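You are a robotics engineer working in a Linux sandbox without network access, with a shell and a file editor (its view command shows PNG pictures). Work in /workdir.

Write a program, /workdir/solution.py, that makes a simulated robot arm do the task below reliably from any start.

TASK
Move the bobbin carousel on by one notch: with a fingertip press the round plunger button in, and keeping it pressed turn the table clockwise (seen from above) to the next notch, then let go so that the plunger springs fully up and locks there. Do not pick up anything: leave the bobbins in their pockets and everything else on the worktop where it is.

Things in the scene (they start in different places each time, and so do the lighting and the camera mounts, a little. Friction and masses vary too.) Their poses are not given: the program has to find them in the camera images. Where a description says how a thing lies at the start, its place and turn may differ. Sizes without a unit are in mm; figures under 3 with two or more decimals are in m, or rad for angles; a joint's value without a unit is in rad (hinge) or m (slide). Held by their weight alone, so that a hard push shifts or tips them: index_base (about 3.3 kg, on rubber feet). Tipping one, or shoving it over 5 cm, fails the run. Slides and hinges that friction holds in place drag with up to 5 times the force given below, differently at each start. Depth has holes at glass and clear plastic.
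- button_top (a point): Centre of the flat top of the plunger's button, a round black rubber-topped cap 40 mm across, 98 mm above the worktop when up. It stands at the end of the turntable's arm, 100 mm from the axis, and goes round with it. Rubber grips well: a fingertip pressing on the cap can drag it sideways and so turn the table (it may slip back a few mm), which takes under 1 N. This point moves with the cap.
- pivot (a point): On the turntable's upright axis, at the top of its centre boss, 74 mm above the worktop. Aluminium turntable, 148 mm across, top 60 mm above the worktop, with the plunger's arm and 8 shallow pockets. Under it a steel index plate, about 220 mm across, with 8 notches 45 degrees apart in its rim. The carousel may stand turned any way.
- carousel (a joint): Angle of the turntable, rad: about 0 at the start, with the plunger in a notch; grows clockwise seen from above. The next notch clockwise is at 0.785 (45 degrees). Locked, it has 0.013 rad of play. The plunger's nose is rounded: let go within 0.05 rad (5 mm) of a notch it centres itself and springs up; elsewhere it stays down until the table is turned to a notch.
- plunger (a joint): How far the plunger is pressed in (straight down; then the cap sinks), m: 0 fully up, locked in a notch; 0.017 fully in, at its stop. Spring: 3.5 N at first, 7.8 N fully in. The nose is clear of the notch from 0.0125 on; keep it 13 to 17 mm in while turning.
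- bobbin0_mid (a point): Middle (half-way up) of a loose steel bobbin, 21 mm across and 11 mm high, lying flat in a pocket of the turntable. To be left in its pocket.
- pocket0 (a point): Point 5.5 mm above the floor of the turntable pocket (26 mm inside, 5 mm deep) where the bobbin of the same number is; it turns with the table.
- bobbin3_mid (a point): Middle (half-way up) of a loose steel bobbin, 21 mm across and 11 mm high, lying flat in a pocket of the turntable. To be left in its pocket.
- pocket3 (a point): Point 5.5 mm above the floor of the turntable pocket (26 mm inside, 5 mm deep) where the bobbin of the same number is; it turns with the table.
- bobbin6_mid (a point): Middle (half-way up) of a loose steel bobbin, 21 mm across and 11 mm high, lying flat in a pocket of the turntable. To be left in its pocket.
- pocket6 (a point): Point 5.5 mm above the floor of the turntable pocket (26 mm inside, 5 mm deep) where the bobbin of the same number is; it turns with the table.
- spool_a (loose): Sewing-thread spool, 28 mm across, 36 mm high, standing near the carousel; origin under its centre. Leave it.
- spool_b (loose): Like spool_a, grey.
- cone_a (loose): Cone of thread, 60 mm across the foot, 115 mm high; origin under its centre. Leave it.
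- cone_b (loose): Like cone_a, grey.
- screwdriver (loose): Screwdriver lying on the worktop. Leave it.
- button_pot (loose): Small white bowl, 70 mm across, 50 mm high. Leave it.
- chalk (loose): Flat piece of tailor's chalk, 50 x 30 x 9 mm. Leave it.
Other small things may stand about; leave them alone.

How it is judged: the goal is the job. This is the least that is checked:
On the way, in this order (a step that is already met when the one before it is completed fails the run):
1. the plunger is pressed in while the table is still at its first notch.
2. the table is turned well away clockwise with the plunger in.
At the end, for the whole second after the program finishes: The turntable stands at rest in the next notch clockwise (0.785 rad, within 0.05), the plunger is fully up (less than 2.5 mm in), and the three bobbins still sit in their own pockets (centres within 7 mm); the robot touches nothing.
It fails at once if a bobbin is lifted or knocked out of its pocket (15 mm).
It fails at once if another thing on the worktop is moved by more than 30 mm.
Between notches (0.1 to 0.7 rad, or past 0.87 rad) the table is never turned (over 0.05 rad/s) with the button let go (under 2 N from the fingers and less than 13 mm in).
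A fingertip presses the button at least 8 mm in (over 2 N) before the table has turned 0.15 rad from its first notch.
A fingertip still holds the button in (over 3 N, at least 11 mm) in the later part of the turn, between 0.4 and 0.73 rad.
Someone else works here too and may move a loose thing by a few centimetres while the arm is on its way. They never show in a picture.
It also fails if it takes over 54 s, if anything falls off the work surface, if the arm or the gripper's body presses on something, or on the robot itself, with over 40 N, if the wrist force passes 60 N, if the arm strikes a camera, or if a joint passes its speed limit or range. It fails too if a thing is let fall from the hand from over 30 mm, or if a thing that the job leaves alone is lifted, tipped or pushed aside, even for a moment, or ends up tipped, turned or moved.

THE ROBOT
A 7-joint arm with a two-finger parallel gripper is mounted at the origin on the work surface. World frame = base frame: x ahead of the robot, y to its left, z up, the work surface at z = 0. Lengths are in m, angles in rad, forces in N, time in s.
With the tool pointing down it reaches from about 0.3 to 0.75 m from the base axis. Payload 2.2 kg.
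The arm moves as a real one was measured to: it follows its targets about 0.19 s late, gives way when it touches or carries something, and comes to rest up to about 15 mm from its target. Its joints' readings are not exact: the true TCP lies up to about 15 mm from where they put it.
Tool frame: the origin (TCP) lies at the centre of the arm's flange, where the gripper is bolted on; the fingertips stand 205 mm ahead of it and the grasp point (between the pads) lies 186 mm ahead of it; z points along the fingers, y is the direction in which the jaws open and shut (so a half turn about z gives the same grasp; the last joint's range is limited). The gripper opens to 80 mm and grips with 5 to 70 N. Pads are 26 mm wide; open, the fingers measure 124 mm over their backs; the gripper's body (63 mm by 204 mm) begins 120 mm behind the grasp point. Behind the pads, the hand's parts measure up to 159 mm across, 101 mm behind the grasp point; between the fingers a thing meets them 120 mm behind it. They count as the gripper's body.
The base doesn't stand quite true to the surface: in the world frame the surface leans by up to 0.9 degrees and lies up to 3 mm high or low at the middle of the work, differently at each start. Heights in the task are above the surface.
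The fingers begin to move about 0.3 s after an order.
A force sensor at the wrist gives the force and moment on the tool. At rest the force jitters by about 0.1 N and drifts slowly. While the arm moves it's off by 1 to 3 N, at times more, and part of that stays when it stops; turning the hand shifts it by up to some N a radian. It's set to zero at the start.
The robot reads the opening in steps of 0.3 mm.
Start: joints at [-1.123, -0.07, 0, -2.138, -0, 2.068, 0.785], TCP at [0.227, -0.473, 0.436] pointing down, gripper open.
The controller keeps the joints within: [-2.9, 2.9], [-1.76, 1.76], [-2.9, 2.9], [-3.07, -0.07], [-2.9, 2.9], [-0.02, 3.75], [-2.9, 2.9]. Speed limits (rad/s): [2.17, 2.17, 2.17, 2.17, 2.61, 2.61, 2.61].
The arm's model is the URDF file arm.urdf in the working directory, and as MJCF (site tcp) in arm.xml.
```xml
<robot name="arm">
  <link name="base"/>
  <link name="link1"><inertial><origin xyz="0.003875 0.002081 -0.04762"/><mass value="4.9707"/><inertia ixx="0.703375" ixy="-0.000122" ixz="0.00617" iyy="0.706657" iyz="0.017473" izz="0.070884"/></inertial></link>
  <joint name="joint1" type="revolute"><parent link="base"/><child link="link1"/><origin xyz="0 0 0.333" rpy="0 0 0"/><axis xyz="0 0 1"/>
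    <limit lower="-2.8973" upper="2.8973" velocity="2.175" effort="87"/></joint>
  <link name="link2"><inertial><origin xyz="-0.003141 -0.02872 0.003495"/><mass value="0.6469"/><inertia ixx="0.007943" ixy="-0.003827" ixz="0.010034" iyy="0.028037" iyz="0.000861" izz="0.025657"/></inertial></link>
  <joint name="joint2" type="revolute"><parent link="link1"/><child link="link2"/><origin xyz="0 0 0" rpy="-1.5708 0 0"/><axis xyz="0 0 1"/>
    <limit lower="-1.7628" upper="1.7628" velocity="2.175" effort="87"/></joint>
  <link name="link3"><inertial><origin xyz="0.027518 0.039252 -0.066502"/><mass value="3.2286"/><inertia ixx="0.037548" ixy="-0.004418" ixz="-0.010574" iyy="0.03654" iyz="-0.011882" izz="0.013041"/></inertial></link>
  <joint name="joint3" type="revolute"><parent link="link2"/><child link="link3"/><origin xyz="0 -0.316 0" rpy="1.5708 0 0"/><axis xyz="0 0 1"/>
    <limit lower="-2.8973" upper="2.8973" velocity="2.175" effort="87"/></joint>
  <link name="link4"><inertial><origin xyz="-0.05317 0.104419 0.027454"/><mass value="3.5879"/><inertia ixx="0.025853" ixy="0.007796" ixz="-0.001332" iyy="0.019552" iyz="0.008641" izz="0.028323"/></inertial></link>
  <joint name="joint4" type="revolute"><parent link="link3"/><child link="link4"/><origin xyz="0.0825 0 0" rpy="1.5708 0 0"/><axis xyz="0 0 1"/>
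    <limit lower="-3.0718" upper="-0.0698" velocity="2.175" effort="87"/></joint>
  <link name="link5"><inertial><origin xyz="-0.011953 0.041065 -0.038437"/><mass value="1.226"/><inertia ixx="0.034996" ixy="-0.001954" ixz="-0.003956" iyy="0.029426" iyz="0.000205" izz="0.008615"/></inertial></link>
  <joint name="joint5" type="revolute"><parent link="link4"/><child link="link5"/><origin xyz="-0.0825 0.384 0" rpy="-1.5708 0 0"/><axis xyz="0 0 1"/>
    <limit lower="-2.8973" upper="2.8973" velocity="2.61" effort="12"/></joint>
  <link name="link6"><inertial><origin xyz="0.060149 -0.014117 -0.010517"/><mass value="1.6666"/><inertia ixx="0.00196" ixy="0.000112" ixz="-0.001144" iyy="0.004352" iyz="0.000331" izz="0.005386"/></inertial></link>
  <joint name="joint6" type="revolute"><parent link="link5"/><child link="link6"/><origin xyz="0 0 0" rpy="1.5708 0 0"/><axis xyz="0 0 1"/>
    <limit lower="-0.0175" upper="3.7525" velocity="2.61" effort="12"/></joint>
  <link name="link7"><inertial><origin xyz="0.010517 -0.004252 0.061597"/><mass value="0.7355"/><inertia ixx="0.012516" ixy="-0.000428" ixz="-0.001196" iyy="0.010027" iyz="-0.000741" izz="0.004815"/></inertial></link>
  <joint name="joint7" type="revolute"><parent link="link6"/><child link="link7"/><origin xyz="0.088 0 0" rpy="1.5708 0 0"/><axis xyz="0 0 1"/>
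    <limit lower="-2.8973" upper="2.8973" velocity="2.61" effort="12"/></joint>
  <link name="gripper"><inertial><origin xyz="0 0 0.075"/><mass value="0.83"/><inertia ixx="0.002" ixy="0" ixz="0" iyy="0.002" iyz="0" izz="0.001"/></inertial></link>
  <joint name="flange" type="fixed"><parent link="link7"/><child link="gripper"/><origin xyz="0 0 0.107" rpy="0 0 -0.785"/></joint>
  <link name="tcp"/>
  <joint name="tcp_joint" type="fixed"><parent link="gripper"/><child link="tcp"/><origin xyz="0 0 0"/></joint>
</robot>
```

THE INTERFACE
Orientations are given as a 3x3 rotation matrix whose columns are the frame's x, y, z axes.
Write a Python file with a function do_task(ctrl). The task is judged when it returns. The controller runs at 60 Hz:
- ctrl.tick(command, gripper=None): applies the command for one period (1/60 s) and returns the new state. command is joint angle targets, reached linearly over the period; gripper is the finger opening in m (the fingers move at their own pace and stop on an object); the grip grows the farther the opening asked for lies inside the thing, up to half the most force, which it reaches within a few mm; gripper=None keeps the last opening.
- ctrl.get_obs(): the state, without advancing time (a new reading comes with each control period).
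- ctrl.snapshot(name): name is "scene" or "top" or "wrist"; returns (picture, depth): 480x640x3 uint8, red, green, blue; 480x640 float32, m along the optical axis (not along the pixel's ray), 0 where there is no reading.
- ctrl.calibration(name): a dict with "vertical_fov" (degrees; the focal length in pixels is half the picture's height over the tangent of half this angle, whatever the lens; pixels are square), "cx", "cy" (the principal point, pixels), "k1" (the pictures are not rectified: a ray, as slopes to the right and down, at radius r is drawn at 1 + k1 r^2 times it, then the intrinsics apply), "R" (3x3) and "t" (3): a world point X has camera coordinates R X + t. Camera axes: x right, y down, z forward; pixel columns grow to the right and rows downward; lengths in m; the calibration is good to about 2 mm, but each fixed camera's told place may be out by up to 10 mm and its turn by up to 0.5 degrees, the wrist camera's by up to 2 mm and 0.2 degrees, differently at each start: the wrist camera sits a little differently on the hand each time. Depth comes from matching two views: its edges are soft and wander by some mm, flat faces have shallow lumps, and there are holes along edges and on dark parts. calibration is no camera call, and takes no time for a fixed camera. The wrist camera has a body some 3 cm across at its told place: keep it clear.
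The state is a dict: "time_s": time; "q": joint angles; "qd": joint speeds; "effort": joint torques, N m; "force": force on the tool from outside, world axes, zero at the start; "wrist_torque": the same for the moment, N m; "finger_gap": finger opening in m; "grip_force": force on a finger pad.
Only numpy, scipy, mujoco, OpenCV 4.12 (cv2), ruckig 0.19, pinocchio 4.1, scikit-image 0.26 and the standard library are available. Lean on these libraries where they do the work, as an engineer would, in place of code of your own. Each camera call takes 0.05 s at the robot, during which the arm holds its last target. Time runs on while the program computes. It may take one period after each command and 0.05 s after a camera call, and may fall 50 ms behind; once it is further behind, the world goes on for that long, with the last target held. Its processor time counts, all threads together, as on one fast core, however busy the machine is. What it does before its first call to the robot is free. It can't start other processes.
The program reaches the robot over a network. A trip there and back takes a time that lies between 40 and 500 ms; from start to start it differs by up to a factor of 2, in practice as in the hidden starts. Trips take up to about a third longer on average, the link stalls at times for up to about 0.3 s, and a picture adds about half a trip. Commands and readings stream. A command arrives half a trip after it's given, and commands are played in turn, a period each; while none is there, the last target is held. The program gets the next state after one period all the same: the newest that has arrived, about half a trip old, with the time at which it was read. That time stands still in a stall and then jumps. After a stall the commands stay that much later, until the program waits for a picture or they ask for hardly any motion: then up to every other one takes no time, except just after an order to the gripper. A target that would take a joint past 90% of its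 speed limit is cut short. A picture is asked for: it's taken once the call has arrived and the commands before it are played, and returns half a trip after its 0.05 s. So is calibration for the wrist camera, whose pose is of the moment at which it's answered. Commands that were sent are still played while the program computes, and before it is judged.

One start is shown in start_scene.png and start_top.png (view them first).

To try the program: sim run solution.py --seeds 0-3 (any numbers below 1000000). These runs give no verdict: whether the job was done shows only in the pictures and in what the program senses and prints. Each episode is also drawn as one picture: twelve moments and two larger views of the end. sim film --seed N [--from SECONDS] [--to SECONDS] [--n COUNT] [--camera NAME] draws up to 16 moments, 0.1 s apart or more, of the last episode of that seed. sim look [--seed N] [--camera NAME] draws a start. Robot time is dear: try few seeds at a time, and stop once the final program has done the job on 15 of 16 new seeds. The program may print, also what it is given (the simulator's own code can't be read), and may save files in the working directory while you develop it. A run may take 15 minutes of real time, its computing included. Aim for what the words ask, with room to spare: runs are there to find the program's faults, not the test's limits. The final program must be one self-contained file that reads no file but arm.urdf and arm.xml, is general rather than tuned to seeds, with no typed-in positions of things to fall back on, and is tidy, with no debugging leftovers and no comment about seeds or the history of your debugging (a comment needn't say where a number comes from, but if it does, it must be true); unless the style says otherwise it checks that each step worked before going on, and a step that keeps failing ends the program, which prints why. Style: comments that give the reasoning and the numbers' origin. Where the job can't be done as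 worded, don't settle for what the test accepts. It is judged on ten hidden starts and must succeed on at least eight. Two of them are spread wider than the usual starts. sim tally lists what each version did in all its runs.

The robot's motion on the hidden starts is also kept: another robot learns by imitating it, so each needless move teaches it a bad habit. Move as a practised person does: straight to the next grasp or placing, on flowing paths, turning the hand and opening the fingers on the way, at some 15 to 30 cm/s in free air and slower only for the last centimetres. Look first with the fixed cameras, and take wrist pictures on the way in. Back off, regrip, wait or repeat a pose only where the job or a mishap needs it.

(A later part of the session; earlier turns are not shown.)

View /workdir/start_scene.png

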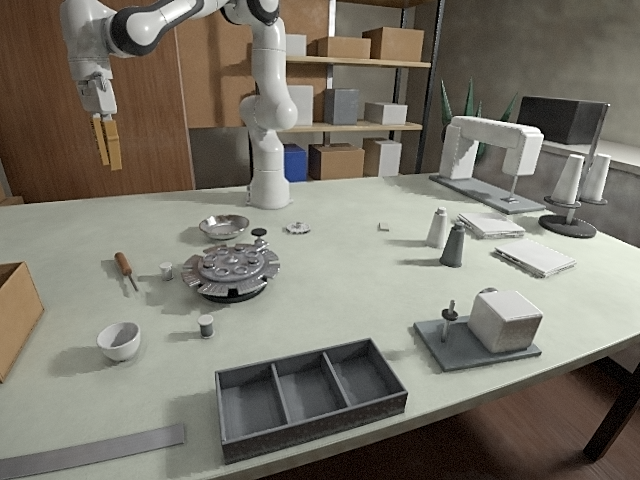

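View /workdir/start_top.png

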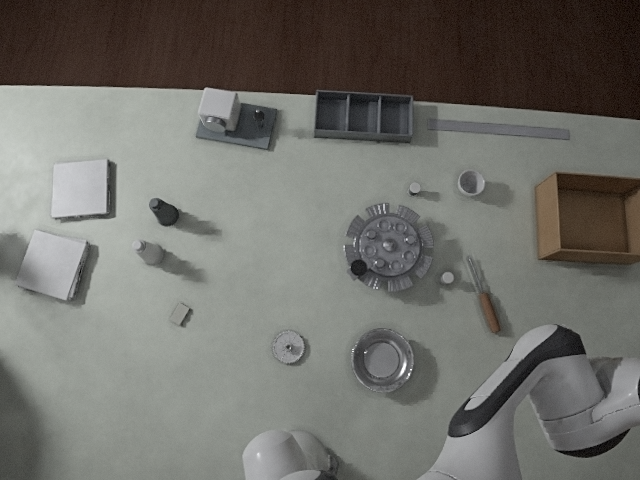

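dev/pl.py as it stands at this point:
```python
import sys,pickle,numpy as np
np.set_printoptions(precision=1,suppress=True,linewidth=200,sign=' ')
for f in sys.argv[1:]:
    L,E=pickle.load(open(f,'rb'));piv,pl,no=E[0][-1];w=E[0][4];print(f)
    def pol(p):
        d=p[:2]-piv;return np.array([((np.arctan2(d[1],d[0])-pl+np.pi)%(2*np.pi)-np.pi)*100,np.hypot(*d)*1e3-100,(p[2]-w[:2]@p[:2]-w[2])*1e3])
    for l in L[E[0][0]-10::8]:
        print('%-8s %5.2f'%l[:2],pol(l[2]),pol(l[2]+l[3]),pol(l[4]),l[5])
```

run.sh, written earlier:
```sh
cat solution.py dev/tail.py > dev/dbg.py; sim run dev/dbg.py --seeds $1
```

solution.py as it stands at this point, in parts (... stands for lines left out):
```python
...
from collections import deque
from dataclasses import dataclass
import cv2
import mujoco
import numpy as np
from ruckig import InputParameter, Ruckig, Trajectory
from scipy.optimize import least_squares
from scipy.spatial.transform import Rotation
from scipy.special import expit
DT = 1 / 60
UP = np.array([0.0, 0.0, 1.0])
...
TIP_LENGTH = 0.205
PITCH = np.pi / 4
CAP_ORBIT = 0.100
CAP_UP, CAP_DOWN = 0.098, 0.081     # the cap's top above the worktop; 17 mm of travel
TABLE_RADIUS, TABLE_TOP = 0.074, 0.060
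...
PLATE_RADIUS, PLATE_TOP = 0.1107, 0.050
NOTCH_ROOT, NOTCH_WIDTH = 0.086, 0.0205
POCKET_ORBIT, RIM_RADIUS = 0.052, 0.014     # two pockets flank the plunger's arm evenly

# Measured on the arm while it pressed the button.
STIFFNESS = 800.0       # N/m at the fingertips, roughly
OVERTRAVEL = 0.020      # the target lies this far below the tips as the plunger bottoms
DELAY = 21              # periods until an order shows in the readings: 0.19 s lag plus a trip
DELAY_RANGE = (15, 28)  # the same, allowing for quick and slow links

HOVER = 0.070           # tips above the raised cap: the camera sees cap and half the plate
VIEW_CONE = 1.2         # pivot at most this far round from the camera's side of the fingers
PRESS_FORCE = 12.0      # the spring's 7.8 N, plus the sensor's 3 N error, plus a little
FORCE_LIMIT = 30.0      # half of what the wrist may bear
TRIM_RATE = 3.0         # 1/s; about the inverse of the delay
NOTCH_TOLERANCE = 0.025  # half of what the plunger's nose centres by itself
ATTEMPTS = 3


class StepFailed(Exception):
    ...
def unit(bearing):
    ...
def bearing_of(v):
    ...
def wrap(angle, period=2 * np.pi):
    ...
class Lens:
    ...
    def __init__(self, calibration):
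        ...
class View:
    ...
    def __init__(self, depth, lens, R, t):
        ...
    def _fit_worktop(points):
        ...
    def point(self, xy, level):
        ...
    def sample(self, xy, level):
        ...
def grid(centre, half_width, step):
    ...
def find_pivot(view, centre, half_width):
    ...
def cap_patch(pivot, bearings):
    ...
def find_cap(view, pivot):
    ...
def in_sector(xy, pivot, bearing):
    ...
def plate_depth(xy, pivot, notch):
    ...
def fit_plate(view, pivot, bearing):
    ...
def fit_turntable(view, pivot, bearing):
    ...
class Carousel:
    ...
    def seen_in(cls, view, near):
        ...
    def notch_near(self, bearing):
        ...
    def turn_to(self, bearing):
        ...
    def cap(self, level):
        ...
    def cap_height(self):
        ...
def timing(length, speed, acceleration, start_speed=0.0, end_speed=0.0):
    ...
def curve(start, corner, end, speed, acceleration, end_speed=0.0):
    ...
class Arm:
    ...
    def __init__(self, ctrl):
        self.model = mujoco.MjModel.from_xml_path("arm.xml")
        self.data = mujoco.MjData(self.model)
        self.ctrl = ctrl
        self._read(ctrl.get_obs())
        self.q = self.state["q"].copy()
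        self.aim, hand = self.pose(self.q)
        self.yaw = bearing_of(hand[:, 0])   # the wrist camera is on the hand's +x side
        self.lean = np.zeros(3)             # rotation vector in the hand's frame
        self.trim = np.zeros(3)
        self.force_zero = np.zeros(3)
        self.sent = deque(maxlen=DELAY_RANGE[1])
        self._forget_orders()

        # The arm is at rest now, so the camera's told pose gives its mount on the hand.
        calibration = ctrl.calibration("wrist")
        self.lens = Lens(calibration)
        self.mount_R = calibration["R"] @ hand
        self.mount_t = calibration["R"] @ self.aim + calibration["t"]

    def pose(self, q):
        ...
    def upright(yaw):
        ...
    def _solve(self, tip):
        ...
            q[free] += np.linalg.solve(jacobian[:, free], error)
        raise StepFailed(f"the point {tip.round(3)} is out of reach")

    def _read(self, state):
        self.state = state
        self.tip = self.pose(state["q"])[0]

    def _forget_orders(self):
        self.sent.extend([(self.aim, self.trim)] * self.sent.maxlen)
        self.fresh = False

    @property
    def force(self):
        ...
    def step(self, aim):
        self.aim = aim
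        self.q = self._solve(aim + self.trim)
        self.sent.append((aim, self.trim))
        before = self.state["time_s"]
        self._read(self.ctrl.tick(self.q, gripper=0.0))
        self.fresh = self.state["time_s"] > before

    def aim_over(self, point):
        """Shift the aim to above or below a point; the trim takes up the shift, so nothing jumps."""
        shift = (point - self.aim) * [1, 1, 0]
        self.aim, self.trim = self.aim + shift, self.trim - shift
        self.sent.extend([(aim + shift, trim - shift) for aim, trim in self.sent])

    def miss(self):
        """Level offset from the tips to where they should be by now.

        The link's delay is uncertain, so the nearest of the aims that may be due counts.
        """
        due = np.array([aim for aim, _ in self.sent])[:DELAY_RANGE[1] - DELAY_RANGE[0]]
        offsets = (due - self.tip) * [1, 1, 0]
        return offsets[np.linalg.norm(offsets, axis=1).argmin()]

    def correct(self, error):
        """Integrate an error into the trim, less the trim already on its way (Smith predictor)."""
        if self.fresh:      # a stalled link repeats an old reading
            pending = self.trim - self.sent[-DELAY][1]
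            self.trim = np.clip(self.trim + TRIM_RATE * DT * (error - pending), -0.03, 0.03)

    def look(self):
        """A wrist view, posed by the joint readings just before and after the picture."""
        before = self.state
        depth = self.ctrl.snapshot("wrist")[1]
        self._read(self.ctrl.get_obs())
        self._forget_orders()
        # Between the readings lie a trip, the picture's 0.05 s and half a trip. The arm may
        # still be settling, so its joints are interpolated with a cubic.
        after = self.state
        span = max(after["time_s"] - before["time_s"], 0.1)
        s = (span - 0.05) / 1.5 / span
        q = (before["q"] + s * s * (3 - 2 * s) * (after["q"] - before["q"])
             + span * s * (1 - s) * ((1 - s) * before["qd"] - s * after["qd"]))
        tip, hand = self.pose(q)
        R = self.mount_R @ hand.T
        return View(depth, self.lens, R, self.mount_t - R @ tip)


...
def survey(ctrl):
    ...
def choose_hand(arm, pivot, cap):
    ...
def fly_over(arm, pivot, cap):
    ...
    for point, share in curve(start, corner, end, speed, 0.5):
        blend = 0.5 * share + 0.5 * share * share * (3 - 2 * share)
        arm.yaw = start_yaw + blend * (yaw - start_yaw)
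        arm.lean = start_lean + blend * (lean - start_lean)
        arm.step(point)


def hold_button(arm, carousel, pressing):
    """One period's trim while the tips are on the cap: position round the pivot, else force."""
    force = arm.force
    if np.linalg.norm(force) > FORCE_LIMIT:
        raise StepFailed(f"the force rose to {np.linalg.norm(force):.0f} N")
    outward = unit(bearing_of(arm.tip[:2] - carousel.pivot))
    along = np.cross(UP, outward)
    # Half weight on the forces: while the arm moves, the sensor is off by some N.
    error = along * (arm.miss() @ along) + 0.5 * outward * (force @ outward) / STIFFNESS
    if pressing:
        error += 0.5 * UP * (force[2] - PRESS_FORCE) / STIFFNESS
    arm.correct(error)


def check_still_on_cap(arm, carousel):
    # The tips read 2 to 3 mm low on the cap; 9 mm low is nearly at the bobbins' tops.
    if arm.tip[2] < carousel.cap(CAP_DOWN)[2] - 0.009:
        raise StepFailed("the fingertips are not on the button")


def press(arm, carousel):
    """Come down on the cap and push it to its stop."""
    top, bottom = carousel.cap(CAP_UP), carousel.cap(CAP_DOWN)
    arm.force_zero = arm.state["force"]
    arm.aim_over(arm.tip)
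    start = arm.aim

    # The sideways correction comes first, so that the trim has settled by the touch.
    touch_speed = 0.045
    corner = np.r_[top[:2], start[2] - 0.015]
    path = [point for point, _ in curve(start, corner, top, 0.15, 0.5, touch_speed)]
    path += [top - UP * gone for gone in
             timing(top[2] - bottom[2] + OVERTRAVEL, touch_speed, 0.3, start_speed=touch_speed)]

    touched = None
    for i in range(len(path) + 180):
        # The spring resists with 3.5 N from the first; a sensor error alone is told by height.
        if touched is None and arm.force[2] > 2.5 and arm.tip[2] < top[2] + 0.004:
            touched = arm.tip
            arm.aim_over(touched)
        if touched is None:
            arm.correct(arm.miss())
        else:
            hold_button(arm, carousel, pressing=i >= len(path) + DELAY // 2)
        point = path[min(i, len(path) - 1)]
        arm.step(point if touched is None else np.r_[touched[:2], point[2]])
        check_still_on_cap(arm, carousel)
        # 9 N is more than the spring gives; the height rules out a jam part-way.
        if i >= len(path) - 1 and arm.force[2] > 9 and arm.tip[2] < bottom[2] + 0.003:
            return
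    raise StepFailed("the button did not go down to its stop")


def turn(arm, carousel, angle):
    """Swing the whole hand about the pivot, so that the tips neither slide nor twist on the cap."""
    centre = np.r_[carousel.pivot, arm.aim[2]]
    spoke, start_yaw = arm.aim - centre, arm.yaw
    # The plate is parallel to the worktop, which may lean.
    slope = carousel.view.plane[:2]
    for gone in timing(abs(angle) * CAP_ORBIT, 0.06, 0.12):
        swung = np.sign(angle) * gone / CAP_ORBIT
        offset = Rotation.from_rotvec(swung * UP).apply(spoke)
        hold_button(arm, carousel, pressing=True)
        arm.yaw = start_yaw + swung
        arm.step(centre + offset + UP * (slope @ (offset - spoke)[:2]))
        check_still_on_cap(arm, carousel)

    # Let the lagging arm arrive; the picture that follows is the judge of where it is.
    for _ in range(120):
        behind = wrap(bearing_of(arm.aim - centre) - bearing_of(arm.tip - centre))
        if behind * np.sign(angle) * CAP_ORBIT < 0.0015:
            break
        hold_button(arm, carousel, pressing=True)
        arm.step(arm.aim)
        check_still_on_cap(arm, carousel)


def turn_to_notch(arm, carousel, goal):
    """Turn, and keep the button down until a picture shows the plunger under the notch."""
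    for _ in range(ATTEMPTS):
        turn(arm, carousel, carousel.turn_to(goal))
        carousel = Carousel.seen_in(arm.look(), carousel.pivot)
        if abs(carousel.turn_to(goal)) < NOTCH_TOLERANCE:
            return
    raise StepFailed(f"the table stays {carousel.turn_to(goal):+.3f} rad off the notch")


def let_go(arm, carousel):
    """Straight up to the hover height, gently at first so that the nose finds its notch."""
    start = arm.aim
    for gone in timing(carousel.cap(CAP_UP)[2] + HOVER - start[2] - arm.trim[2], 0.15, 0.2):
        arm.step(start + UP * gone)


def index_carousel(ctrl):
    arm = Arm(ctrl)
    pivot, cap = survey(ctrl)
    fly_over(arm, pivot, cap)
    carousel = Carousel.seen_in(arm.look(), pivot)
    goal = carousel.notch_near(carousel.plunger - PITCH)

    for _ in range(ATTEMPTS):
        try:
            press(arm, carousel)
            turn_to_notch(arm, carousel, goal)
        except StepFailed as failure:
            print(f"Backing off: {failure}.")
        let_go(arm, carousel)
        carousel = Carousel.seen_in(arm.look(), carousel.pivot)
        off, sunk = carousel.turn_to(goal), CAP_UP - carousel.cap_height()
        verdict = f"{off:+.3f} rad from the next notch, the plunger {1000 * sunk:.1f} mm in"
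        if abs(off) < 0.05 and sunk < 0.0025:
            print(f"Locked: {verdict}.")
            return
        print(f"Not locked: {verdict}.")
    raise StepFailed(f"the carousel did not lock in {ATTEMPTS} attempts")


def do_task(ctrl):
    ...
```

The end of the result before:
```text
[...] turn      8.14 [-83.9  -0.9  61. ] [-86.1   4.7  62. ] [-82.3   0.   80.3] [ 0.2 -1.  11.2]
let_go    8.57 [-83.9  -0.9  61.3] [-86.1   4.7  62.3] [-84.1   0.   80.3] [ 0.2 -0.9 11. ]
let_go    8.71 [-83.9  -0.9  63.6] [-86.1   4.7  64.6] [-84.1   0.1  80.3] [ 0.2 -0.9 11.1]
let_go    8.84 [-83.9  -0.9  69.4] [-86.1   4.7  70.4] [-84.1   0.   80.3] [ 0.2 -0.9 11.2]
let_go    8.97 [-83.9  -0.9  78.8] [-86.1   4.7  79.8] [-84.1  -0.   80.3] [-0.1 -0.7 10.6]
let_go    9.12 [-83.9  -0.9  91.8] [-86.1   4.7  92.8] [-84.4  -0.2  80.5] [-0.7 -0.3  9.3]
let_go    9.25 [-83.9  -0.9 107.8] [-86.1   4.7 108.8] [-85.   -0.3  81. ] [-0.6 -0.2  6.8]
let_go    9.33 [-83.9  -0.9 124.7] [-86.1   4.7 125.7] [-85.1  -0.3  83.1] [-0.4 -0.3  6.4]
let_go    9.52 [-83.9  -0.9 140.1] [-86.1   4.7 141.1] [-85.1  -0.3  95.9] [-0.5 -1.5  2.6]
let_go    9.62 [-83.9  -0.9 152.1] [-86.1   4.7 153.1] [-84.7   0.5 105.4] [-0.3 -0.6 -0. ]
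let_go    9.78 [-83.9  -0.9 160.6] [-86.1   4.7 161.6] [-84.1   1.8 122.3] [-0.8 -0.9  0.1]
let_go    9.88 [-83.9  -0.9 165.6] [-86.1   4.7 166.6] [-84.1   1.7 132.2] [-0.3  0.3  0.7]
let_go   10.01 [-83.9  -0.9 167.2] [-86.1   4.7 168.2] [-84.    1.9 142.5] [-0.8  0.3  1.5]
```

```bash
cd /workdir; cat > dev/lag.py <<'E'
import sys,pickle,numpy as np
np.set_printoptions(precision=2,suppress=True,linewidth=220)
for f in sys.argv[1:]:
    L,E=pickle.load(open(f,'rb'));b=[0]+[e[0] for e in E];print(f)
    for i,j in zip(b,b[1:]):
        t=np.array([l[1] for l in L[i:j]]);age=np.arange(j-i)-t*60;age-=age.min()
        print(' seg',j-i,'stale pct',np.percentile(age,[10,50,90,100]),'first',age[:6],'gap',L[j][1]-L[j-1][1] if j<len(L) else 0)
    n=b[1];A=np.array([l[2] for l in L[:n]]);T=np.array([l[4] for l in L[:n]])
    print(' transit delay',[k-np.linalg.norm(A-T[k],axis=1).argmin() for k in range(60,n,12)])
E
python3 dev/lag.py dev/log_*.pkl
```

```text
dev/log_224140998.pkl
 seg 139 stale pct [0.  0.5 1.5 3. ] first [0. 0. 0. 1. 1. 1.] gap 0.2833000000000001
 seg 295 stale pct [0. 0. 1. 2.] first [0.  0.5 0.5 0.5 0.  0. ] gap 0.26669999999999927
 seg 45 stale pct [0.  0.5 1.  1.5] first [0.5 0.5 1.  1.  1.  0.5] gap 0.3084000000000007
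 seg 101 stale pct [0.  0.  1.  3.5] first [0. 0. 0. 0. 0. 0.] gap 0
 transit delay [np.int64(22), np.int64(22), np.int64(21), np.int64(22), np.int64(22), np.int64(22), np.int64(22)]
dev/log_224141291.pkl
 seg 131 stale pct [0.5 0.5 2.  2.5] first [1.  1.  1.  1.  0.5 0.5] gap 0.3500000000000001
 seg 248 stale pct [0.  0.5 2.  9.5] first [0.5 0.5 0.5 1.  1.  1. ] gap 0.40000000000000036
 seg 40 stale pct [0.  1.  2.1 3. ] first [0. 0. 0. 1. 2. 3.] gap 0.30829999999999913
 seg 100 stale pct [0.  0.5 3.  7. ] first [0.5 0.5 0.5 0.5 0.5 0.5] gap 0
 transit delay [np.int64(23), np.int64(22), np.int64(22), np.int64(22), np.int64(22), np.int64(22)]
dev/log_224145497.pkl
 seg 203 stale pct [0.  0.5 1.5 2.5] first [0.  0.  1.  1.5 1.5 1.5] gap 0.26670000000000016
 seg 236 stale pct [0.  0.5 1.5 2. ] first [0.5 1.  1.  1.  1.  1. ] gap 0.2917000000000005
 seg 116 stale pct [0.  0.5 1.5 2. ] first [0.5 1.5 1.5 1.5 0.5 0.5] gap 0.24160000000000004
 seg 152 stale pct [0.  0.5 1.  2. ] first [0.5 0.5 0.  0.  0.  0.5] gap 0.3000000000000007
 seg 101 stale pct [0.  0.5 1.  1.5] first [0.  0.  0.  0.  0.  0.5] gap 0
 transit delay [np.int64(21), np.int64(20), np.int64(20), np.int64(21), np.int64(21), np.int64(21), np.int64(21), np.int64(21), np.int64(22), np.int64(22), np.int64(23), np.int64(24)]
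```

```bash
cd /workdir; python3 - <<'E'
s=open('solution.py').read()
def rep(a,b):
    global s
    assert s.count(a)==1,a
    s=s.replace(a,b)
def between(a,b,new):
    global s
    i=s.index(a);j=s.index(b,i);s=s[:i]+new+s[j:]
between("DELAY = 21","\nHOVER",'''DELAY = 22              # periods until a move shows in the readings: the arm's lag plus a trip
LOST_MOTION = 0.024     # rad by which the table falls short of what the joint readings say
''')
rep('''PRESS_FORCE = 12.0      # the spring's 7.8 N, plus the sensor's 3 N error, plus a little
''','''PRESS_FORCE = (12, 16)  # band; at least the spring's 7.8 N plus the sensor's 3 N error
''')
rep('''        self.sent = deque(maxlen=DELAY_RANGE[1])
        self._forget_orders()
''','''        self.sent = deque([(self.aim, self.trim)] * 90, maxlen=90)     # 1.5 s of orders
        self.stale = 0      # periods for which no new reading has come
        self.backlog = 0    # periods by which a stall has made the orders later
''')
between("    def _forget_orders","    @property","")
rep('''        self.fresh = self.state["time_s"] > before
''','''        self.stale = 0 if self.state["time_s"] > before else self.stale + 1
        self.backlog = max(self.backlog, self.stale)

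    @property
    def delay(self):
        """How many periods ago the order was given that the newest reading reflects."""
        return min(DELAY + self.backlog + self.stale, 80)
''')
between("    def miss(self)","    def look(self)",'''    def miss(self):
        """Level offset from the tips to where they should be by now.

        The delay is known only to about 0.07 s, so the nearest aim that may be due counts.
        """
        due = np.array([self.sent[i - self.delay][0] for i in range(-4, 5)])
        offsets = (due - self.tip) * [1, 1, 0]
        return offsets[np.linalg.norm(offsets, axis=1).argmin()]

    def heading_for(self):
        """Where the tips will stop if nothing more is ordered: the reading plus what is under way."""
        aim, trim = self.sent[-self.delay]
        return self.tip + (self.aim + self.trim) - (aim + trim)

    def correct(self, error, directions):
        """Integrate an error into the trim along the given unit vectors.

        Trim that is still on its way is taken off the error (a Smith predictor).
        """
        if not self.stale:
            axes = np.array(directions)
            pending = self.trim - self.sent[-self.delay][1]
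            change = TRIM_RATE * DT * axes.T @ (axes @ (error - pending))
            self.trim = np.clip(self.trim + change, -0.03, 0.03)

''')
rep('''        self._forget_orders()
        # Between''','''        # Between''')
rep('''        s = (span - 0.05) / 1.5 / span
''','''        self.sent.extend([self.sent[-1]] * round(span / DT))
        self.stale = self.backlog = 0
        s = (span - 0.05) / 1.5 / span
''')
rep('''        return View(depth, self.lens, R, self.mount_t - R @ tip)''','''        return View(depth, self.lens, R, self.mount_t - R @ tip), tip''')
rep('''"""A wrist view, posed by the joint readings just before and after the picture."""''','''"""A wrist view, and where the joint readings put the tips when it was taken."""''')
between("def hold_button","def check_still",'''def hold_button(arm, carousel):
    """One period's trim for the tips on the cap: press down, and neither push nor pull the pivot."""
    force = arm.force
    outward = unit(bearing_of(arm.tip[:2] - carousel.pivot))
    excess = outward * (force @ outward) + UP * (force[2] - np.clip(force[2], *PRESS_FORCE))
    # Half weight, because the sensor is off by some N while the arm moves.
    arm.correct(0.5 * excess / STIFFNESS, [outward, UP])


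''')
rep('''def check_still_on_cap(arm, carousel):
''','''def check_contact(arm, carousel):
    if np.linalg.norm(arm.force) > FORCE_LIMIT:
        raise StepFailed(f"the force rose to {np.linalg.norm(arm.force):.0f} N")
''')
between("    touched = None","def let_go",'''    touched = None
    for i in range(len(path) + 180):
        # The spring resists with 3.5 N at once; higher up, such a reading is the sensor's error.
        if touched is None and arm.force[2] > 2.5 and arm.tip[2] < top[2] + 0.004:
            touched = arm.tip
            arm.aim_over(touched)
        if touched is None:
            arm.correct(arm.miss(), np.eye(3)[:2])
        elif i > len(path) + DELAY // 2:    # the planned depth was not enough
            hold_button(arm, carousel)
        point = path[min(i, len(path) - 1)]
        arm.step(point if touched is None else np.r_[touched[:2], point[2]])
        check_contact(arm, carousel)
        # 9 N is more than the spring gives; the height rules out a jam part-way.
        if touched is not None and arm.force[2] > 9 and arm.tip[2] < bottom[2] + 0.002:
            return touched
    raise StepFailed("the button did not go down to its stop")


def left_to_turn(arm, carousel, bearing):
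    """The angle from where the tips are heading to a bearing from the pivot."""
    return wrap(bearing - bearing_of(arm.heading_for()[:2] - carousel.pivot))


def turn(arm, carousel, bearing):
    """Swing the tips round the pivot to a bearing, the button held down.

    The hand turns with the table, so that the tips neither slide nor twist on the cap.
    The target runs on one way only until the tips are heading for the bearing: that
    takes up the dead band, whatever its size, without hunting.
    """
    pivot = np.r_[carousel.pivot, 0.0]
    sense = np.sign(left_to_turn(arm, carousel, bearing))
    rate = 0.0
    for _ in range(300):
        left = sense * left_to_turn(arm, carousel, bearing)
        if left <= 0:
            return
        # Up to 7 cm/s at the cap, easing to 6 mm/s so that a misjudged delay costs about 1 mm.
        rate = min(rate + 2.5 * DT, 0.7, 0.06 + 2.5 * left)
        swing = Rotation.from_rotvec(sense * rate * DT * UP)
        aim = pivot + swing.apply(arm.aim - pivot)
        aim[2] += carousel.view.plane[:2] @ (aim - arm.aim)[:2]     # the worktop may lean
        arm.yaw += sense * rate * DT
        arm.trim = swing.apply(arm.trim)
        hold_button(arm, carousel)
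        arm.step(aim)
        check_contact(arm, carousel)
    raise StepFailed("the table does not turn")


def turn_to_notch(arm, carousel, touched, goal):
    """Turn, and keep the button down until a picture confirms the place of the notch."""
    angle = carousel.turn_to(goal)
    bearing = bearing_of(touched[:2] - carousel.pivot) + angle + np.sign(angle) * LOST_MOTION
    for _ in range(ATTEMPTS):
        turn(arm, carousel, bearing)
        view, tip = arm.look()
        seen = Carousel.seen_in(view, carousel.pivot)
        bearing = bearing_of(tip[:2] - carousel.pivot) + seen.turn_to(goal)
        off = left_to_turn(arm, carousel, bearing)
        if abs(off) < NOTCH_TOLERANCE:
            return
    raise StepFailed(f"the table stays {off:+.3f} rad off the notch")


''')
rep('''"""Come down on the cap and push it to its stop."""''','''"""Come down on the cap and push it to its stop. Returns where the tips met it."""''')
rep("curve(start, corner, top, 0.15, 0.5, touch_speed)","curve(start, corner, top, 0.15, 0.7, touch_speed)")
rep('''            press(arm, carousel)
            turn_to_notch(arm, carousel, goal)
''','''            touched = press(arm, carousel)
            turn_to_notch(arm, carousel, touched, goal)
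''')
s=s.replace("seen_in(arm.look(),","seen_in(arm.look()[0],")
rep('''        if touched is not None and arm.force[2] > 9 and arm.tip[2] < bottom[2] + 0.002:
''','''        bottomed = arm.force[2] > 9 and arm.tip[2] < bottom[2] + 0.002
        if bottomed and touched is not None and i >= len(path) - 1:
''')
open('solution.py','w').write(s)
E
sed -i 's/::8\]/::9]/' dev/pl.py
sh dev/run.sh 1-4 | tee dev/out; python3 dev/pl.py $(grep -o 'dev/log.*pkl' dev/out) | grep -v fly_over
```

```text
seed 1: ran (13.43 s)
  peaks (forces smoothed over 0.04 s; joint_speed as a share of its limit): {'wrist_N': 12.85, 'joint_speed': 0.31}
  printed:
    see 3.6833 [0.6713 0.1005] pl 2.6148 off -0.0006 tip-cap [-37.4   5.7  63.3] r 0.604
    see 7.475 [0.6727 0.1021] pl 1.8269 off 0.0081 tip-cap [ -4.8  -1.  -18.4] r 0.677
    see 9.8583 [0.6723 0.1019] pl 1.8198 off 0.0133 tip-cap [ -0.2   0.5 -18.7] r 0.678
    see 11.8417 [0.6732 0.1005] pl 1.8434 off -0.0139 tip-cap [-11.   -1.3  59.4] r 0.676
    Locked: -0.014 rad from the next notch, the plunger -0.6 mm in.
    dev/log_224250197.pkl
seed 2: ran (10.88 s)
  peaks (forces smoothed over 0.04 s; joint_speed as a share of its limit): {'wrist_N': 17.48, 'joint_speed': 0.33}
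  printed:
    see 2.65 [ 0.525  -0.1281] pl -2.9569 off 0.0019 tip-cap [-10.7  -3.2  85.5] r 0.451
    see 7.1917 [ 0.5278 -0.1238] pl 2.5749 off -0.0243 tip-cap [ -0.6  -1.8 -18.6] r 0.449
    see 9.2417 [ 0.5278 -0.1261] pl 2.5456 off -0.0017 tip-cap [ 3.2  1.7 55. ] r 0.450
    Locked: -0.002 rad from the next notch, the plunger -0.1 mm in.
    dev/log_224248164.pkl
seed 3: ran (11.17 s)
  peaks (forces smoothed over 0.04 s; joint_speed as a share of its limit): {'wrist_N': 16.75, 'joint_speed': 0.5}
  printed:
    see 3.3583 [ 0.5636 -0.157 ] pl 0.1303 off 0.0015 tip-cap [-24.    0.2  72.4] r 0.678
    see 7.475 [ 0.5634 -0.1556] pl -0.6215 off -0.0129 tip-cap [ -2.1   2.6 -18.9] r 0.679
    see 9.5 [ 0.5628 -0.157 ] pl -0.6490 off 0.0043 tip-cap [ 1.7 -4.4 59.9] r 0.678
    Locked: +0.004 rad from the next notch, the plunger -0.6 mm in.
    dev/log_224248392.pkl
seed 4: ran (11.72 s)
  peaks (forces smoothed over 0.04 s; joint_speed as a share of its limit): {'wrist_N': 17.46, 'joint_speed': 0.33}
  printed:
    see 3.2833 [0.5583 0.0707] pl -2.8112 off 0.0049 tip-cap [-34.3 -17.4  69.7] r 0.465
    see 7.825 [0.5608 0.0747] pl 2.7240 off -0.0244 tip-cap [ -2.6  -0.7 -17.1] r 0.483
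    see 9.9167 [0.5612 0.0728] pl 2.6876 off 0.0042 tip-cap [ 6.6  5.5 55.5] r 0.486
    Locked: +0.004 rad from the next notch, the plunger -0.3 mm in.
    dev/log_224248898.pkl
seed 1 drawn, picture: /workdir/pics/film_15_1.png
seed 2 drawn, picture: /workdir/pics/film_15_2.png
seed 3 drawn, picture: /workdir/pics/film_15_3.png
seed 4 drawn, picture: /workdir/pics/film_15_4.png
4 run
dev/log_224250197.pkl
press     4.09 [ -0.4  31.2 151.3] [ -6.1  23.5 151.3] [ -1.5  31.7 149.5] [ 0.4 -0.2  0.8]
press     4.21 [ -0.3  20.6 144.6] [ -6.1  13.3 144.6] [ -1.9  31.1 150.2] [ 0.5 -0.4  1. ]
press     4.39 [ -0.1   6.8 128.4] [ -6.2  -0.2 128.4] [ -1.8  30.5 150.3] [-0.2 -0.1  1.4]
press     4.54 [ -0.    0.8 109.7] [ -6.3  -6.4 109.6] [ -1.2  25.3 147.7] [ 0.6 -0.1  2.1]
press     4.68 [-0.   0.  99.5] [-6.3 -7.2 99.5] [ -0.4  15.2 137.8] [ 0.9 -1.2  1.4]
press     4.84 [  0.    0.   92.8] [-6.6 -7.1 92.8] [   1.     4.8  117.4] [ 1.2 -0.3  1.1]
press     4.98 [  0.    0.   86.1] [-7.1 -7.3 86. ] [   1.2    1.5  100.7] [ 0.  -1.5  1.3]
press     5.12 [  0.7   1.1  79.3] [-7.1 -7.4 79.3] [  0.8   1.1  93.2] [-0.8 -0.3  4.6]
press     5.29 [  0.7   1.1  72.6] [-7.1 -7.4 72.6] [  0.7   1.   92.6] [-1.9 -0.3  5.6]
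press     5.44 [  0.7   1.1  66. ] [-7.1 -7.4 65.9] [  0.6   0.9  89.8] [-2.3 -0.1  6.1]
press     5.59 [  0.7   1.1  61.6] [-7.1 -7.4 61.6] [  0.5   0.9  84.4] [-3.1  0.7  6.9]
press     5.72 [  0.7   1.1  61. ] [-7.1 -7.4 61. ] [  0.1   0.9  80. ] [-4.   0.4  7.6]
turn      5.89 [-0.3  1.1 61. ] [-8.1 -6.8 61. ] [-1.6  1.  77.9] [-4.3  0.8 11.5]
turn      6.04 [-6.5  1.1 61. ] [-14.3  -6.   60.8] [-2.1  0.9 77.9] [-4.2  0.7 11.1]
turn      6.17 [-16.9   1.1  61. ] [-24.5  -5.2  60.6] [-2.1  1.  77.9] [-4.2  0.5 11. ]
turn      6.32 [-27.4   1.1  61. ] [-34.8  -4.5  60.4] [-3.4  1.2 78. ] [-3.6 -0.1  9.8]
turn      6.49 [-37.9   1.1  61. ] [-45.   -3.9  60. ] [-10.8   1.1  78.1] [-2.7 -0.6  9.4]
turn      6.63 [-48.4   1.1  61. ] [-55.3  -3.2  59.7] [-21.5   1.2  78.1] [-2.6  0.1 10.7]
turn      6.78 [-58.8   1.1  61. ] [-65.5  -2.6  59.8] [-34.2   1.2  78.1] [-4.2  1.7 10.2]
turn      6.92 [-66.2   1.1  61. ] [-72.6  -2.   59.5] [-45.9   1.3  78.1] [-3.9  1.8 10.7]
turn      7.09 [-70.8   1.1  61. ] [-77.1  -1.4  59.3] [-57.7   1.4  78.1] [-2.6  1.7 10.8]
turn      7.23 [-73.8   1.1  61. ] [-80.1  -0.9  59.2] [-66.3   1.4  78.1] [-2.   0.8 10.3]
turn      7.39 [-75.6   1.1  61. ] [-81.8  -0.7  59.2] [-73.2   1.5  78. ] [-2.1  0.5 11.2]
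turn      7.81 [-75.9   1.1  61. ] [-82.1  -0.5  59.1] [-81.2   1.7  78. ] [-1.3  0.2 12.1]
turn      7.96 [-74.2   1.1  61. ] [-80.4  -0.5  59.1] [-81.8   1.7  78. ] [-1.  -0.2 11.6]
turn      8.10 [-72.9   1.1  61. ] [-79.2  -0.6  59. ] [-81.8   1.7  78. ] [-1.1 -0.4 11.8]
turn      8.25 [-71.9   1.1  61. ] [-78.1  -0.7  59. ] [-81.8   1.7  78. ] [-1.2 -0.4 11.7]
turn      8.39 [-70.7   1.1  61. ] [-76.9  -0.7  59. ] [-81.8   1.7  78. ] [-1.2 -0.5 11.9]
turn      8.54 [-69.5   1.1  61. ] [-75.7  -0.7  58.9] [-81.8   1.7  78. ] [-1.4 -0.1 11.5]
turn      8.70 [-68.3   1.1  61. ] [-74.5  -0.7  58.9] [-81.8   1.7  78. ] [-1.4 -0.2 11.5]
turn      8.86 [-67.1   1.1  61. ] [-73.3  -0.8  58.8] [-81.8   1.7  77.9] [-1.3 -0.2 12.2]
turn      8.97 [-66.    1.1  61. ] [-72.2  -0.8  58.9] [-81.8   1.7  77.9] [-1.3  0.  12.1]
turn      9.14 [-64.8   1.1  61. ] [-71.   -0.7  58.9] [-81.7   1.7  77.8] [-0.8  0.2 12.8]
turn      9.29 [-63.7   1.1  61. ] [-69.9  -0.7  58.9] [-81.6   1.7  77.8] [-0.5  0.7 12.8]
turn      9.43 [-62.5   1.1  61. ] [-68.7  -0.7  58.9] [-81.6   1.7  77.7] [-0.4  0.5 13.2]
turn      9.61 [-61.4   1.1  61. ] [-67.6  -0.6  58.9] [-81.5   1.7  77.7] [  0.1   0.7  13.4]
turn      9.73 [-60.3   1.1  61. ] [-66.5  -0.6  58.9] [-81.3   1.7  77.7] [  0.7   0.8  13.4]
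let_go   10.18 [-59.6   1.1  61. ] [-65.9  -0.6  58.9] [-78.2   1.6  77.8] [  0.6   1.5  13.2]
let_go   10.33 [-59.6   1.1  62.3] [-65.9  -0.6  60.2] [-77.5   1.6  77.8] [  0.8   1.2  12.8]
let_go   10.49 [-59.6   1.1  67.5] [-65.9  -0.6  65.4] [-77.4   1.5  77.8] [  0.7   1.3  12.7]
let_go   10.61 [-59.6   1.1  77.2] [-65.9  -0.6  75. ] [-77.4   1.5  77.9] [  0.8   1.3  11.6]
let_go   10.79 [-59.6   1.1  91.3] [-65.9  -0.6  89.1] [-77.4   1.5  78.3] [ 1.2  0.8  8.1]
let_go   10.94 [-59.6   1.1 109.3] [-65.9  -0.6 107.1] [-77.5   1.5  80.1] [ 0.4  0.8  7.4]
let_go   11.08 [-59.6   1.1 128.4] [-65.9  -0.6 126.3] [-77.4   1.5  87.6] [ 0.3  0.1  6.1]
let_go   11.23 [-59.6   1.1 145.3] [-65.9  -0.6 143.2] [-74.9   1.5 100. ] [ 0.4 -0.1  1.4]
let_go   11.38 [-59.6   1.1 157.9] [-65.9  -0.6 155.8] [-70.1   1.6 111.8] [ 0.8 -0.3  1.2]
let_go   11.54 [-59.6   1.1 166.1] [-65.9  -0.6 164. ] [-68.7   1.6 130.5] [-0.5 -1.3  1.5]
let_go   11.69 [-59.6   1.1 169.8] [-65.9  -0.6 167.7] [-68.4   1.6 146.1] [-0.1 -0.7  0.6]
let_go   11.84 [-59.6   1.1 170.4] [-65.9  -0.6 168.2] [-68.2   1.6 156.2] [ 0.2 -1.1  2.2]
dev/log_224248164.pkl
press     3.13 [ -6.4   2.5 165.6] [ -4.7  -2.6 165.5] [ -7.1   2.7 167. ] [ 0.  -0.   0.5]
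press     3.27 [ -3.3   1.2 153.4] [ -1.4  -3.8 153.3] [ -7.1   2.6 167.1] [-0.  -0.1  0.3]
press     3.41 [ -1.    0.3 132. ] [  1.1  -4.6 132. ] [ -6.9   2.3 167.1] [ 0.   0.1  0.8]
press     3.59 [ -0.1   0.  111.5] [  2.1  -4.5 111.5] [ -5.4   0.1 160.7] [ 0.2 -0.2  2.1]
press     3.73 [ -0.    0.  100.3] [  2.5  -4.  100.3] [ -4.   -0.9 144.8] [-0.5 -0.8  0.9]
press     3.88 [  0.    0.   93.5] [ 3.1 -3.6 93.5] [ -3.1  -1.2 123.1] [-0.5  0.8  1.2]
press     4.01 [  0.    0.   86.8] [ 3.7 -3.5 86.7] [ -3.   -0.9 107.9] [ 0.9  0.8 -0.6]
press     4.19 [-2.6 -1.  80.1] [ 4.3 -3.3 80. ] [-2.5 -1.1 96.2] [-1.6  0.4  4. ]
press     4.33 [-2.6 -1.  73.4] [ 4.3 -3.3 73.3] [-1.9 -1.1 94.2] [-1.2  0.1  4.7]
press     4.47 [-2.6 -1.  66.7] [ 4.3 -3.3 66.6] [-1.3 -1.1 91.6] [-1.8  0.9  6. ]
press     4.63 [-2.6 -1.  61.8] [ 4.3 -3.3 61.8] [-1.  -1.2 86.6] [-2.   0.2  7.2]
press     4.73 [-2.6 -1.  61. ] [ 4.3 -3.3 60.9] [-0.8 -1.3 82.9] [-1.4 -0.1  8. ]
turn      4.92 [-2.8 -1.  61. ] [ 4. -3. 61.] [ 0.3 -1.4 79. ] [-4.7 -0.4 14.7]
turn      5.08 [-7.2 -1.  61. ] [-0.3 -2.2 61. ] [ 1.5 -1.4 79.2] [-4.  -0.1 12.7]
turn      5.23 [-16.7  -1.   61. ] [-9.9 -2.  61. ] [ 1.5 -1.4 79.2] [-4.  -0.  12.9]
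turn      5.38 [-27.2  -1.   61. ] [-20.4  -2.1  61. ] [ 1.5 -1.3 79. ] [-4.3  0.2 14.2]
turn      5.53 [-37.7  -1.   61. ] [-30.9  -2.   61. ] [ 1.1 -1.4 78.9] [-5.2 -0.9 16. ]
turn      5.68 [-48.2  -1.   61. ] [-41.3  -1.8  61.1] [-4.7 -1.6 78.9] [-4.5 -1.3 16.6]
turn      5.83 [-58.7  -1.   61. ] [-51.7  -1.6  61.3] [-16.1  -1.6  79.1] [-5.2  0.3 17. ]
turn      5.98 [-68.8  -1.   61. ] [-61.7  -1.4  61.4] [-28.8  -1.6  79.2] [-4.9  0.4 16.3]
turn      6.12 [-76.1  -1.   61. ] [-69.   -1.3  61.4] [-40.   -1.5  79.4] [-5.   0.7 16.9]
turn      6.25 [-80.5  -1.   61. ] [-73.3  -1.1  61.4] [-49.3  -1.3  79.5] [-4.4 -0.1 16.7]
turn      6.43 [-83.5  -1.   61. ] [-76.4  -1.1  61.4] [-61.8  -1.   80. ] [-1.8  1.  12. ]
turn      6.59 [-85.9  -1.   61. ] [-78.7  -1.2  61.4] [-69.   -0.7  80. ] [-1.6  0.4 11.9]
turn      6.73 [-87.7  -1.   61. ] [-80.6  -1.1  61.3] [-72.4  -0.6  80.1] [-0.3  1.  11.5]
turn      6.84 [-89.5  -1.   61. ] [-82.3  -1.2  61.3] [-74.1  -0.6  80.1] [-0.5  0.6 12.5]
turn      7.03 [-91.  -1.  61.] [-83.9  -1.1  61.4] [-76.5  -0.5  80.1] [-1.3  0.9 12.3]
turn      7.17 [-92.2  -1.   61. ] [-85.   -1.   61.4] [-78.3  -0.5  80.2] [-1.1  0.9 12.4]
let_go    7.69 [-92.3  -1.   61.4] [-85.1  -0.9  61.8] [-82.8  -0.4  80.2] [-1.6  0.9 12.3]
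let_go    7.82 [-92.3  -1.   64.7] [-85.1  -0.9  65. ] [-82.8  -0.4  80.2] [-1.5  1.  12.4]
let_go    7.97 [-92.3  -1.   72.3] [-85.1  -0.9  72.7] [-82.8  -0.4  80.2] [-1.6  0.9 12.2]
let_go    8.13 [-92.3  -1.   84.4] [-85.1  -0.9  84.8] [-83.   -0.5  80.4] [-2.3  1.4 11.3]
let_go    8.28 [-92.3  -1.  100.9] [-85.1  -0.9 101.3] [-83.6  -0.8  80.7] [-2.9  1.7  8.7]
let_go    8.43 [-92.3  -1.  119.7] [-85.1  -0.9 120.1] [-83.7  -0.8  82.9] [-1.6  0.8  6. ]
let_go    8.58 [-92.3  -1.  137.6] [-85.1  -0.9 138. ] [-83.8  -0.9  92.3] [-1.4  0.1  2.9]
let_go    8.73 [-92.3  -1.  151.7] [-85.1  -0.9 152.1] [-84.2  -1.6 106.8] [ 1.3 -0.6 -1. ]
let_go    8.88 [-92.3  -1.  161.3] [-85.1  -0.9 161.7] [-84.6  -2.4 121.9] [ 0.1 -0.6  0.2]
let_go    9.02 [-92.3  -1.  166.5] [-85.1  -0.9 166.9] [-84.8  -2.8 136.8] [-1.  -0.4  0.9]
let_go    9.18 [-92.3  -1.  167.8] [-85.1  -0.9 168.2] [-84.8  -2.7 151. ] [ 0.5 -0.2  0. ]
dev/log_224248392.pkl
press     3.83 [ 10.1  -4.9 157.6] [  5.7  -0.3 157.4] [ 10.   -2.9 155.2] [-0.3  0.3  0.7]
press     3.96 [  4.9  -2.6 145.9] [   1.2    1.3  145.7] [  9.6  -2.1 156.2] [-0.5  0.1  0.9]
press     4.12 [  1.2  -0.6 124.9] [ -2.2   2.8 124.7] [  9.6  -2.  156.3] [-0.5  0.2  0.9]
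press     4.27 [  0.1  -0.1 106.8] [ -3.5   3.2 106.6] [  9.   -3.1 153. ] [ 0.4  0.3  1.4]
press     4.43 [  0.   0.  98.] [-3.7  3.9 97.8] [  6.5  -5.4 137.8] [-1.   0.2  2.1]
press     4.57 [  0.    0.   91.3] [-4.3  5.1 91.1] [  3.6  -3.9 118.9] [-0.4  0.5  1.1]
press     4.70 [  0.    0.   84.6] [-4.6  5.5 84.3] [  2.1  -2.6 102.5] [ 0.   0.1  0.9]
press     4.86 [ 1.7 -1.7 77.9] [-4.8  5.7 77.6] [ 1.7 -1.7 93.1] [-1.5  1.   3.4]
press     5.02 [ 1.7 -1.7 71.2] [-4.8  5.7 70.9] [ 1.7 -1.7 92.5] [-2.1  0.7  4.6]
press     5.17 [ 1.7 -1.7 64.7] [-4.8  5.7 64.4] [ 1.6 -1.6 90.2] [-2.3  0.4  5.1]
press     5.31 [ 1.7 -1.7 61.3] [-4.8  5.7 61. ] [ 1.5 -1.4 85.2] [-2.3  0.3  5.9]
press     5.47 [ 1.7 -1.7 61.1] [-4.8  5.7 60.8] [ 1.3 -1.2 79.5] [-3.1  0.6  7.3]
turn      5.60 [ 1.6 -1.7 61.1] [-4.9  5.6 60.7] [ 1.  -1.  76.4] [-3.8  0.4 11.9]
turn      5.78 [-2.1 -1.7 61.1] [-8.7  4.8 60.6] [ 0.4 -1.1 76.5] [-3.7  0.3 11.2]
turn      5.92 [-11.3  -1.7  61.1] [-17.9   4.5  60.5] [ 0.3 -1.2 76.5] [-3.9  0.7 11.2]
turn      6.08 [-21.8  -1.7  61.1] [-28.4   4.6  60.4] [-1.6 -1.4 76.6] [-3.   1.  10.4]
turn      6.22 [-32.3  -1.7  61.1] [-38.8   4.8  59.9] [-7.2 -1.9 76.7] [-2.7  1.4  7.9]
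turn      6.38 [-42.8  -1.7  61.1] [-49.2   5.   59.3] [-16.9  -2.5  76.5] [-1.2  2.1  7.4]
turn      6.52 [-53.1  -1.7  61.1] [-59.4   5.4  58.9] [-27.8  -3.   76.2] [-1.9  1.2  8.2]
turn      6.67 [-60.9  -1.7  61.1] [-67.3   5.5  58.7] [-39.9  -3.4  76. ] [-2.2  3.1  9.2]
turn      6.81 [-66.   -1.7  61.1] [-72.5   4.9  58.4] [-49.4  -3.2  75.6] [-5.4  3.6 10.6]
turn      6.97 [-69.8  -1.7  61.1] [-76.6   3.6  58.6] [-59.1  -3.3  75. ] [-7.5  5.4 14.8]
turn      7.12 [-72.6  -1.7  61.1] [-79.5   2.6  58.7] [-64.7  -3.5  74.9] [-6.9  5.2 13.9]
turn      7.23 [-74.9  -1.7  61.1] [-81.9   1.9  58.7] [-67.6  -3.8  74.9] [-5.4  4.5 13.5]
turn      7.42 [-76.6  -1.7  61.1] [-83.6   1.4  58.7] [-71.9  -4.1  74.9] [-5.2  4.5 12.9]
let_go    7.90 [-76.9  -1.7  61.2] [-84.    1.2  58.8] [-78.4  -4.6  74.9] [-3.8  3.5 12.7]
let_go    8.05 [-76.9  -1.7  63.7] [-84.    1.2  61.3] [-78.6  -4.6  74.9] [-3.4  3.5 12.4]
let_go    8.22 [-76.9  -1.7  70.5] [-84.    1.2  68.1] [-78.6  -4.6  75. ] [-3.6  3.6 12. ]
let_go    8.35 [-76.9  -1.7  81.7] [-84.    1.2  79.3] [-78.6  -4.6  75.1] [-3.4  3.6 10.8]
let_go    8.52 [-76.9  -1.7  97.5] [-84.    1.2  95.1] [-78.6  -4.5  75.6] [-3.2  3.5  7.4]
let_go    8.67 [-76.9  -1.7 116.4] [-84.    1.2 114. ] [-78.4  -4.2  78.5] [-5.2  4.1  6.6]
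let_go    8.80 [-76.9  -1.7 135. ] [-84.    1.2 132.6] [-78.6  -4.4  86.2] [-4.8  3.5  4.6]
let_go    8.97 [-76.9  -1.7 150.3] [-84.    1.2 147.9] [-78.8  -1.2 100.5] [ 1.   0.  -0.1]
let_go    9.09 [-76.9  -1.7 161.1] [-84.    1.2 158.7] [-80.    2.2 113. ] [ 0.3  0.4  0.6]
let_go    9.27 [-76.9  -1.7 167.4] [-84.    1.2 165. ] [-80.7   3.7 133. ] [-1.   0.2  0.7]
let_go    9.42 [-76.9  -1.7 169.4] [-84.    1.2 167. ] [-80.7   3.6 147.7] [-1.4  0.4  1.3]
dev/log_224248898.pkl
press     3.83 [ -9.3  18.6 146.9] [ -9.    9.1 146.9] [ -9.8  19.  145.8] [-0.3 -0.7  1.3]
press     3.97 [ -5.6  10.3 138. ] [ -5.    1.3 138. ] [ -9.7  18.4 146.3] [-0.3 -0.6  1. ]
press     3.97 [ -1.4   2.4 119.9] [ -0.4  -6.6 119.9] [ -9.7  18.4 146.3] [-0.3 -0.6  1. ]
press     4.28 [ -0.1   0.2 104.3] [  1.   -8.5 104.2] [ -9.6  17.5 146. ] [ 0.1 -0.7  0.5]
press     4.44 [  0.    0.   96.5] [ 1.4 -8.6 96.5] [ -9.2  15.8 144.6] [-0.4 -1.   1.2]
press     4.58 [  0.    0.   89.8] [ 1.8 -8.5 89.8] [ -7.5   9.8 138.2] [-0.3  0.4  1. ]
press     4.73 [  0.    0.   83.1] [ 2.6 -8.5 83. ] [ -5.2   3.4 121.5] [ 1.1 -1.6  1.4]
press     4.88 [  0.    0.   76.3] [ 3.6 -8.8 76.3] [ -4.2   1.1 103.5] [ 0.4 -0.2  1. ]
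press     5.03 [  0.    0.   69.6] [ 4.2 -8.9 69.6] [-3.9  0.3 94. ] [-1.6 -0.3  3.8]
press     5.16 [-3.9  0.3 63.5] [ 4.2 -8.9 63.4] [-3.9  0.2 91.9] [-2.6 -0.3  4.9]
press     5.34 [-3.9  0.3 61.1] [ 4.2 -8.9 61. ] [-3.7  0.1 89.1] [-4.  -0.8  6.1]
press     5.47 [-3.9  0.3 61. ] [ 4.2 -8.9 60.9] [-3.2  0.1 84.9] [-4.3 -1.   6.9]
press     5.63 [-3.9  0.3 61. ] [ 4.2 -8.7 60.7] [-2.5  0.  78.4] [-4.2 -0.7  8.5]
turn      5.78 [-6.4  0.3 61. ] [ 1.6 -7.4 60.9] [-1.8  0.  77.6] [-6.7 -1.6 15.1]
turn      5.93 [-14.5   0.3  61. ] [-6.5 -6.6 60.9] [-1.5  0.  77.6] [-6.7 -1.5 15. ]
turn      6.08 [-25.    0.3  61. ] [-17.   -6.4  60.9] [-1.5  0.  77.6] [-6.6 -1.5 15. ]
turn      6.22 [-35.5   0.3  61. ] [-27.5  -6.6  60.9] [-1.5  0.1 77.5] [-5.9 -1.2 16.1]
turn      6.39 [-46.    0.3  61. ] [-38.   -6.5  60.9] [-3.4 -0.  77.5] [-5.9 -4.2 16.6]
turn      6.53 [-56.5   0.3  61. ] [-48.4  -6.1  61. ] [-10.3  -0.1  77.6] [-6.5 -2.9 17. ]
turn      6.67 [-67.    0.3  61. ] [-58.7  -5.9  61.1] [-21.3   0.   77.7] [-7.1 -2.6 16.7]
turn      6.83 [-75.8   0.3  61. ] [-67.6  -5.9  61. ] [-34.6   0.3  78.1] [-4.5 -0.5 13. ]
turn      6.99 [-81.6   0.3  61. ] [-73.5  -6.4  61. ] [-45.5   0.7  78.2] [-2.1 -0.6 12.9]
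turn      7.14 [-85.3   0.3  61. ] [-77.3  -6.6  60.9] [-54.9   1.   78.4] [-2.7 -0.8 11.2]
turn      7.26 [-88.4   0.3  61. ] [-80.3  -6.4  60.9] [-61.3   1.1  78.4] [-4.   0.3 12.2]
turn      7.40 [-91.5   0.3  61. ] [-83.3  -6.   60.9] [-67.6   1.2  78.4] [-4.7  0.6 12.9]
turn      7.58 [-93.4   0.3  61. ] [-85.2  -5.4  60.9] [-72.8   1.3  78.4] [-5.3  0.9 13.6]
turn      7.73 [-94.9   0.3  61. ] [-86.6  -5.   60.9] [-76.    1.4  78.5] [-4.8  0.7 13.1]
let_go    8.27 [-95.7   0.3  61.1] [-87.4  -4.9  60.9] [-83.3   1.6  78.5] [-4.4  1.8 13. ]
let_go    8.41 [-95.7   0.3  62.4] [-87.4  -4.9  62.3] [-83.7   1.6  78.5] [-4.8  1.7 13. ]
let_go    8.53 [-95.7   0.3  67.6] [-87.4  -4.9  67.5] [-83.7   1.6  78.5] [-4.6  1.7 12.9]
let_go    8.74 [-95.7   0.3  77.4] [-87.4  -4.9  77.2] [-83.7   1.6  78.6] [-4.7  1.7 12.5]
let_go    8.88 [-95.7   0.3  91.6] [-87.4  -4.9  91.5] [-84.    1.5  78.8] [-4.9  1.6 11.1]
let_go    9.03 [-95.7   0.3 109.7] [-87.4  -4.9 109.6] [-84.3   1.2  79.2] [-4.7  1.1  7.9]
let_go    9.19 [-95.7   0.3 128.7] [-87.4  -4.9 128.6] [-84.5   1.   82.6] [-5.4  1.2  6.7]
let_go    9.32 [-95.7   0.3 145.3] [-87.4  -4.9 145.2] [-84.8   0.7  91.8] [-3.9  0.4  5.1]
let_go    9.47 [-95.7   0.3 157.6] [-87.4  -4.9 157.4] [-87.4  -2.1 107.2] [ 0.8 -0.   2. ]
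let_go    9.61 [-95.7   0.3 165.3] [-87.4  -4.9 165.2] [-89.4  -3.9 121.2] [ 0.3 -1.3  0.8]
let_go    9.79 [-95.7   0.3 168.6] [-87.4  -4.9 168.5] [-90.1  -4.6 140.3] [-0.1 -1.6  1.6]
```

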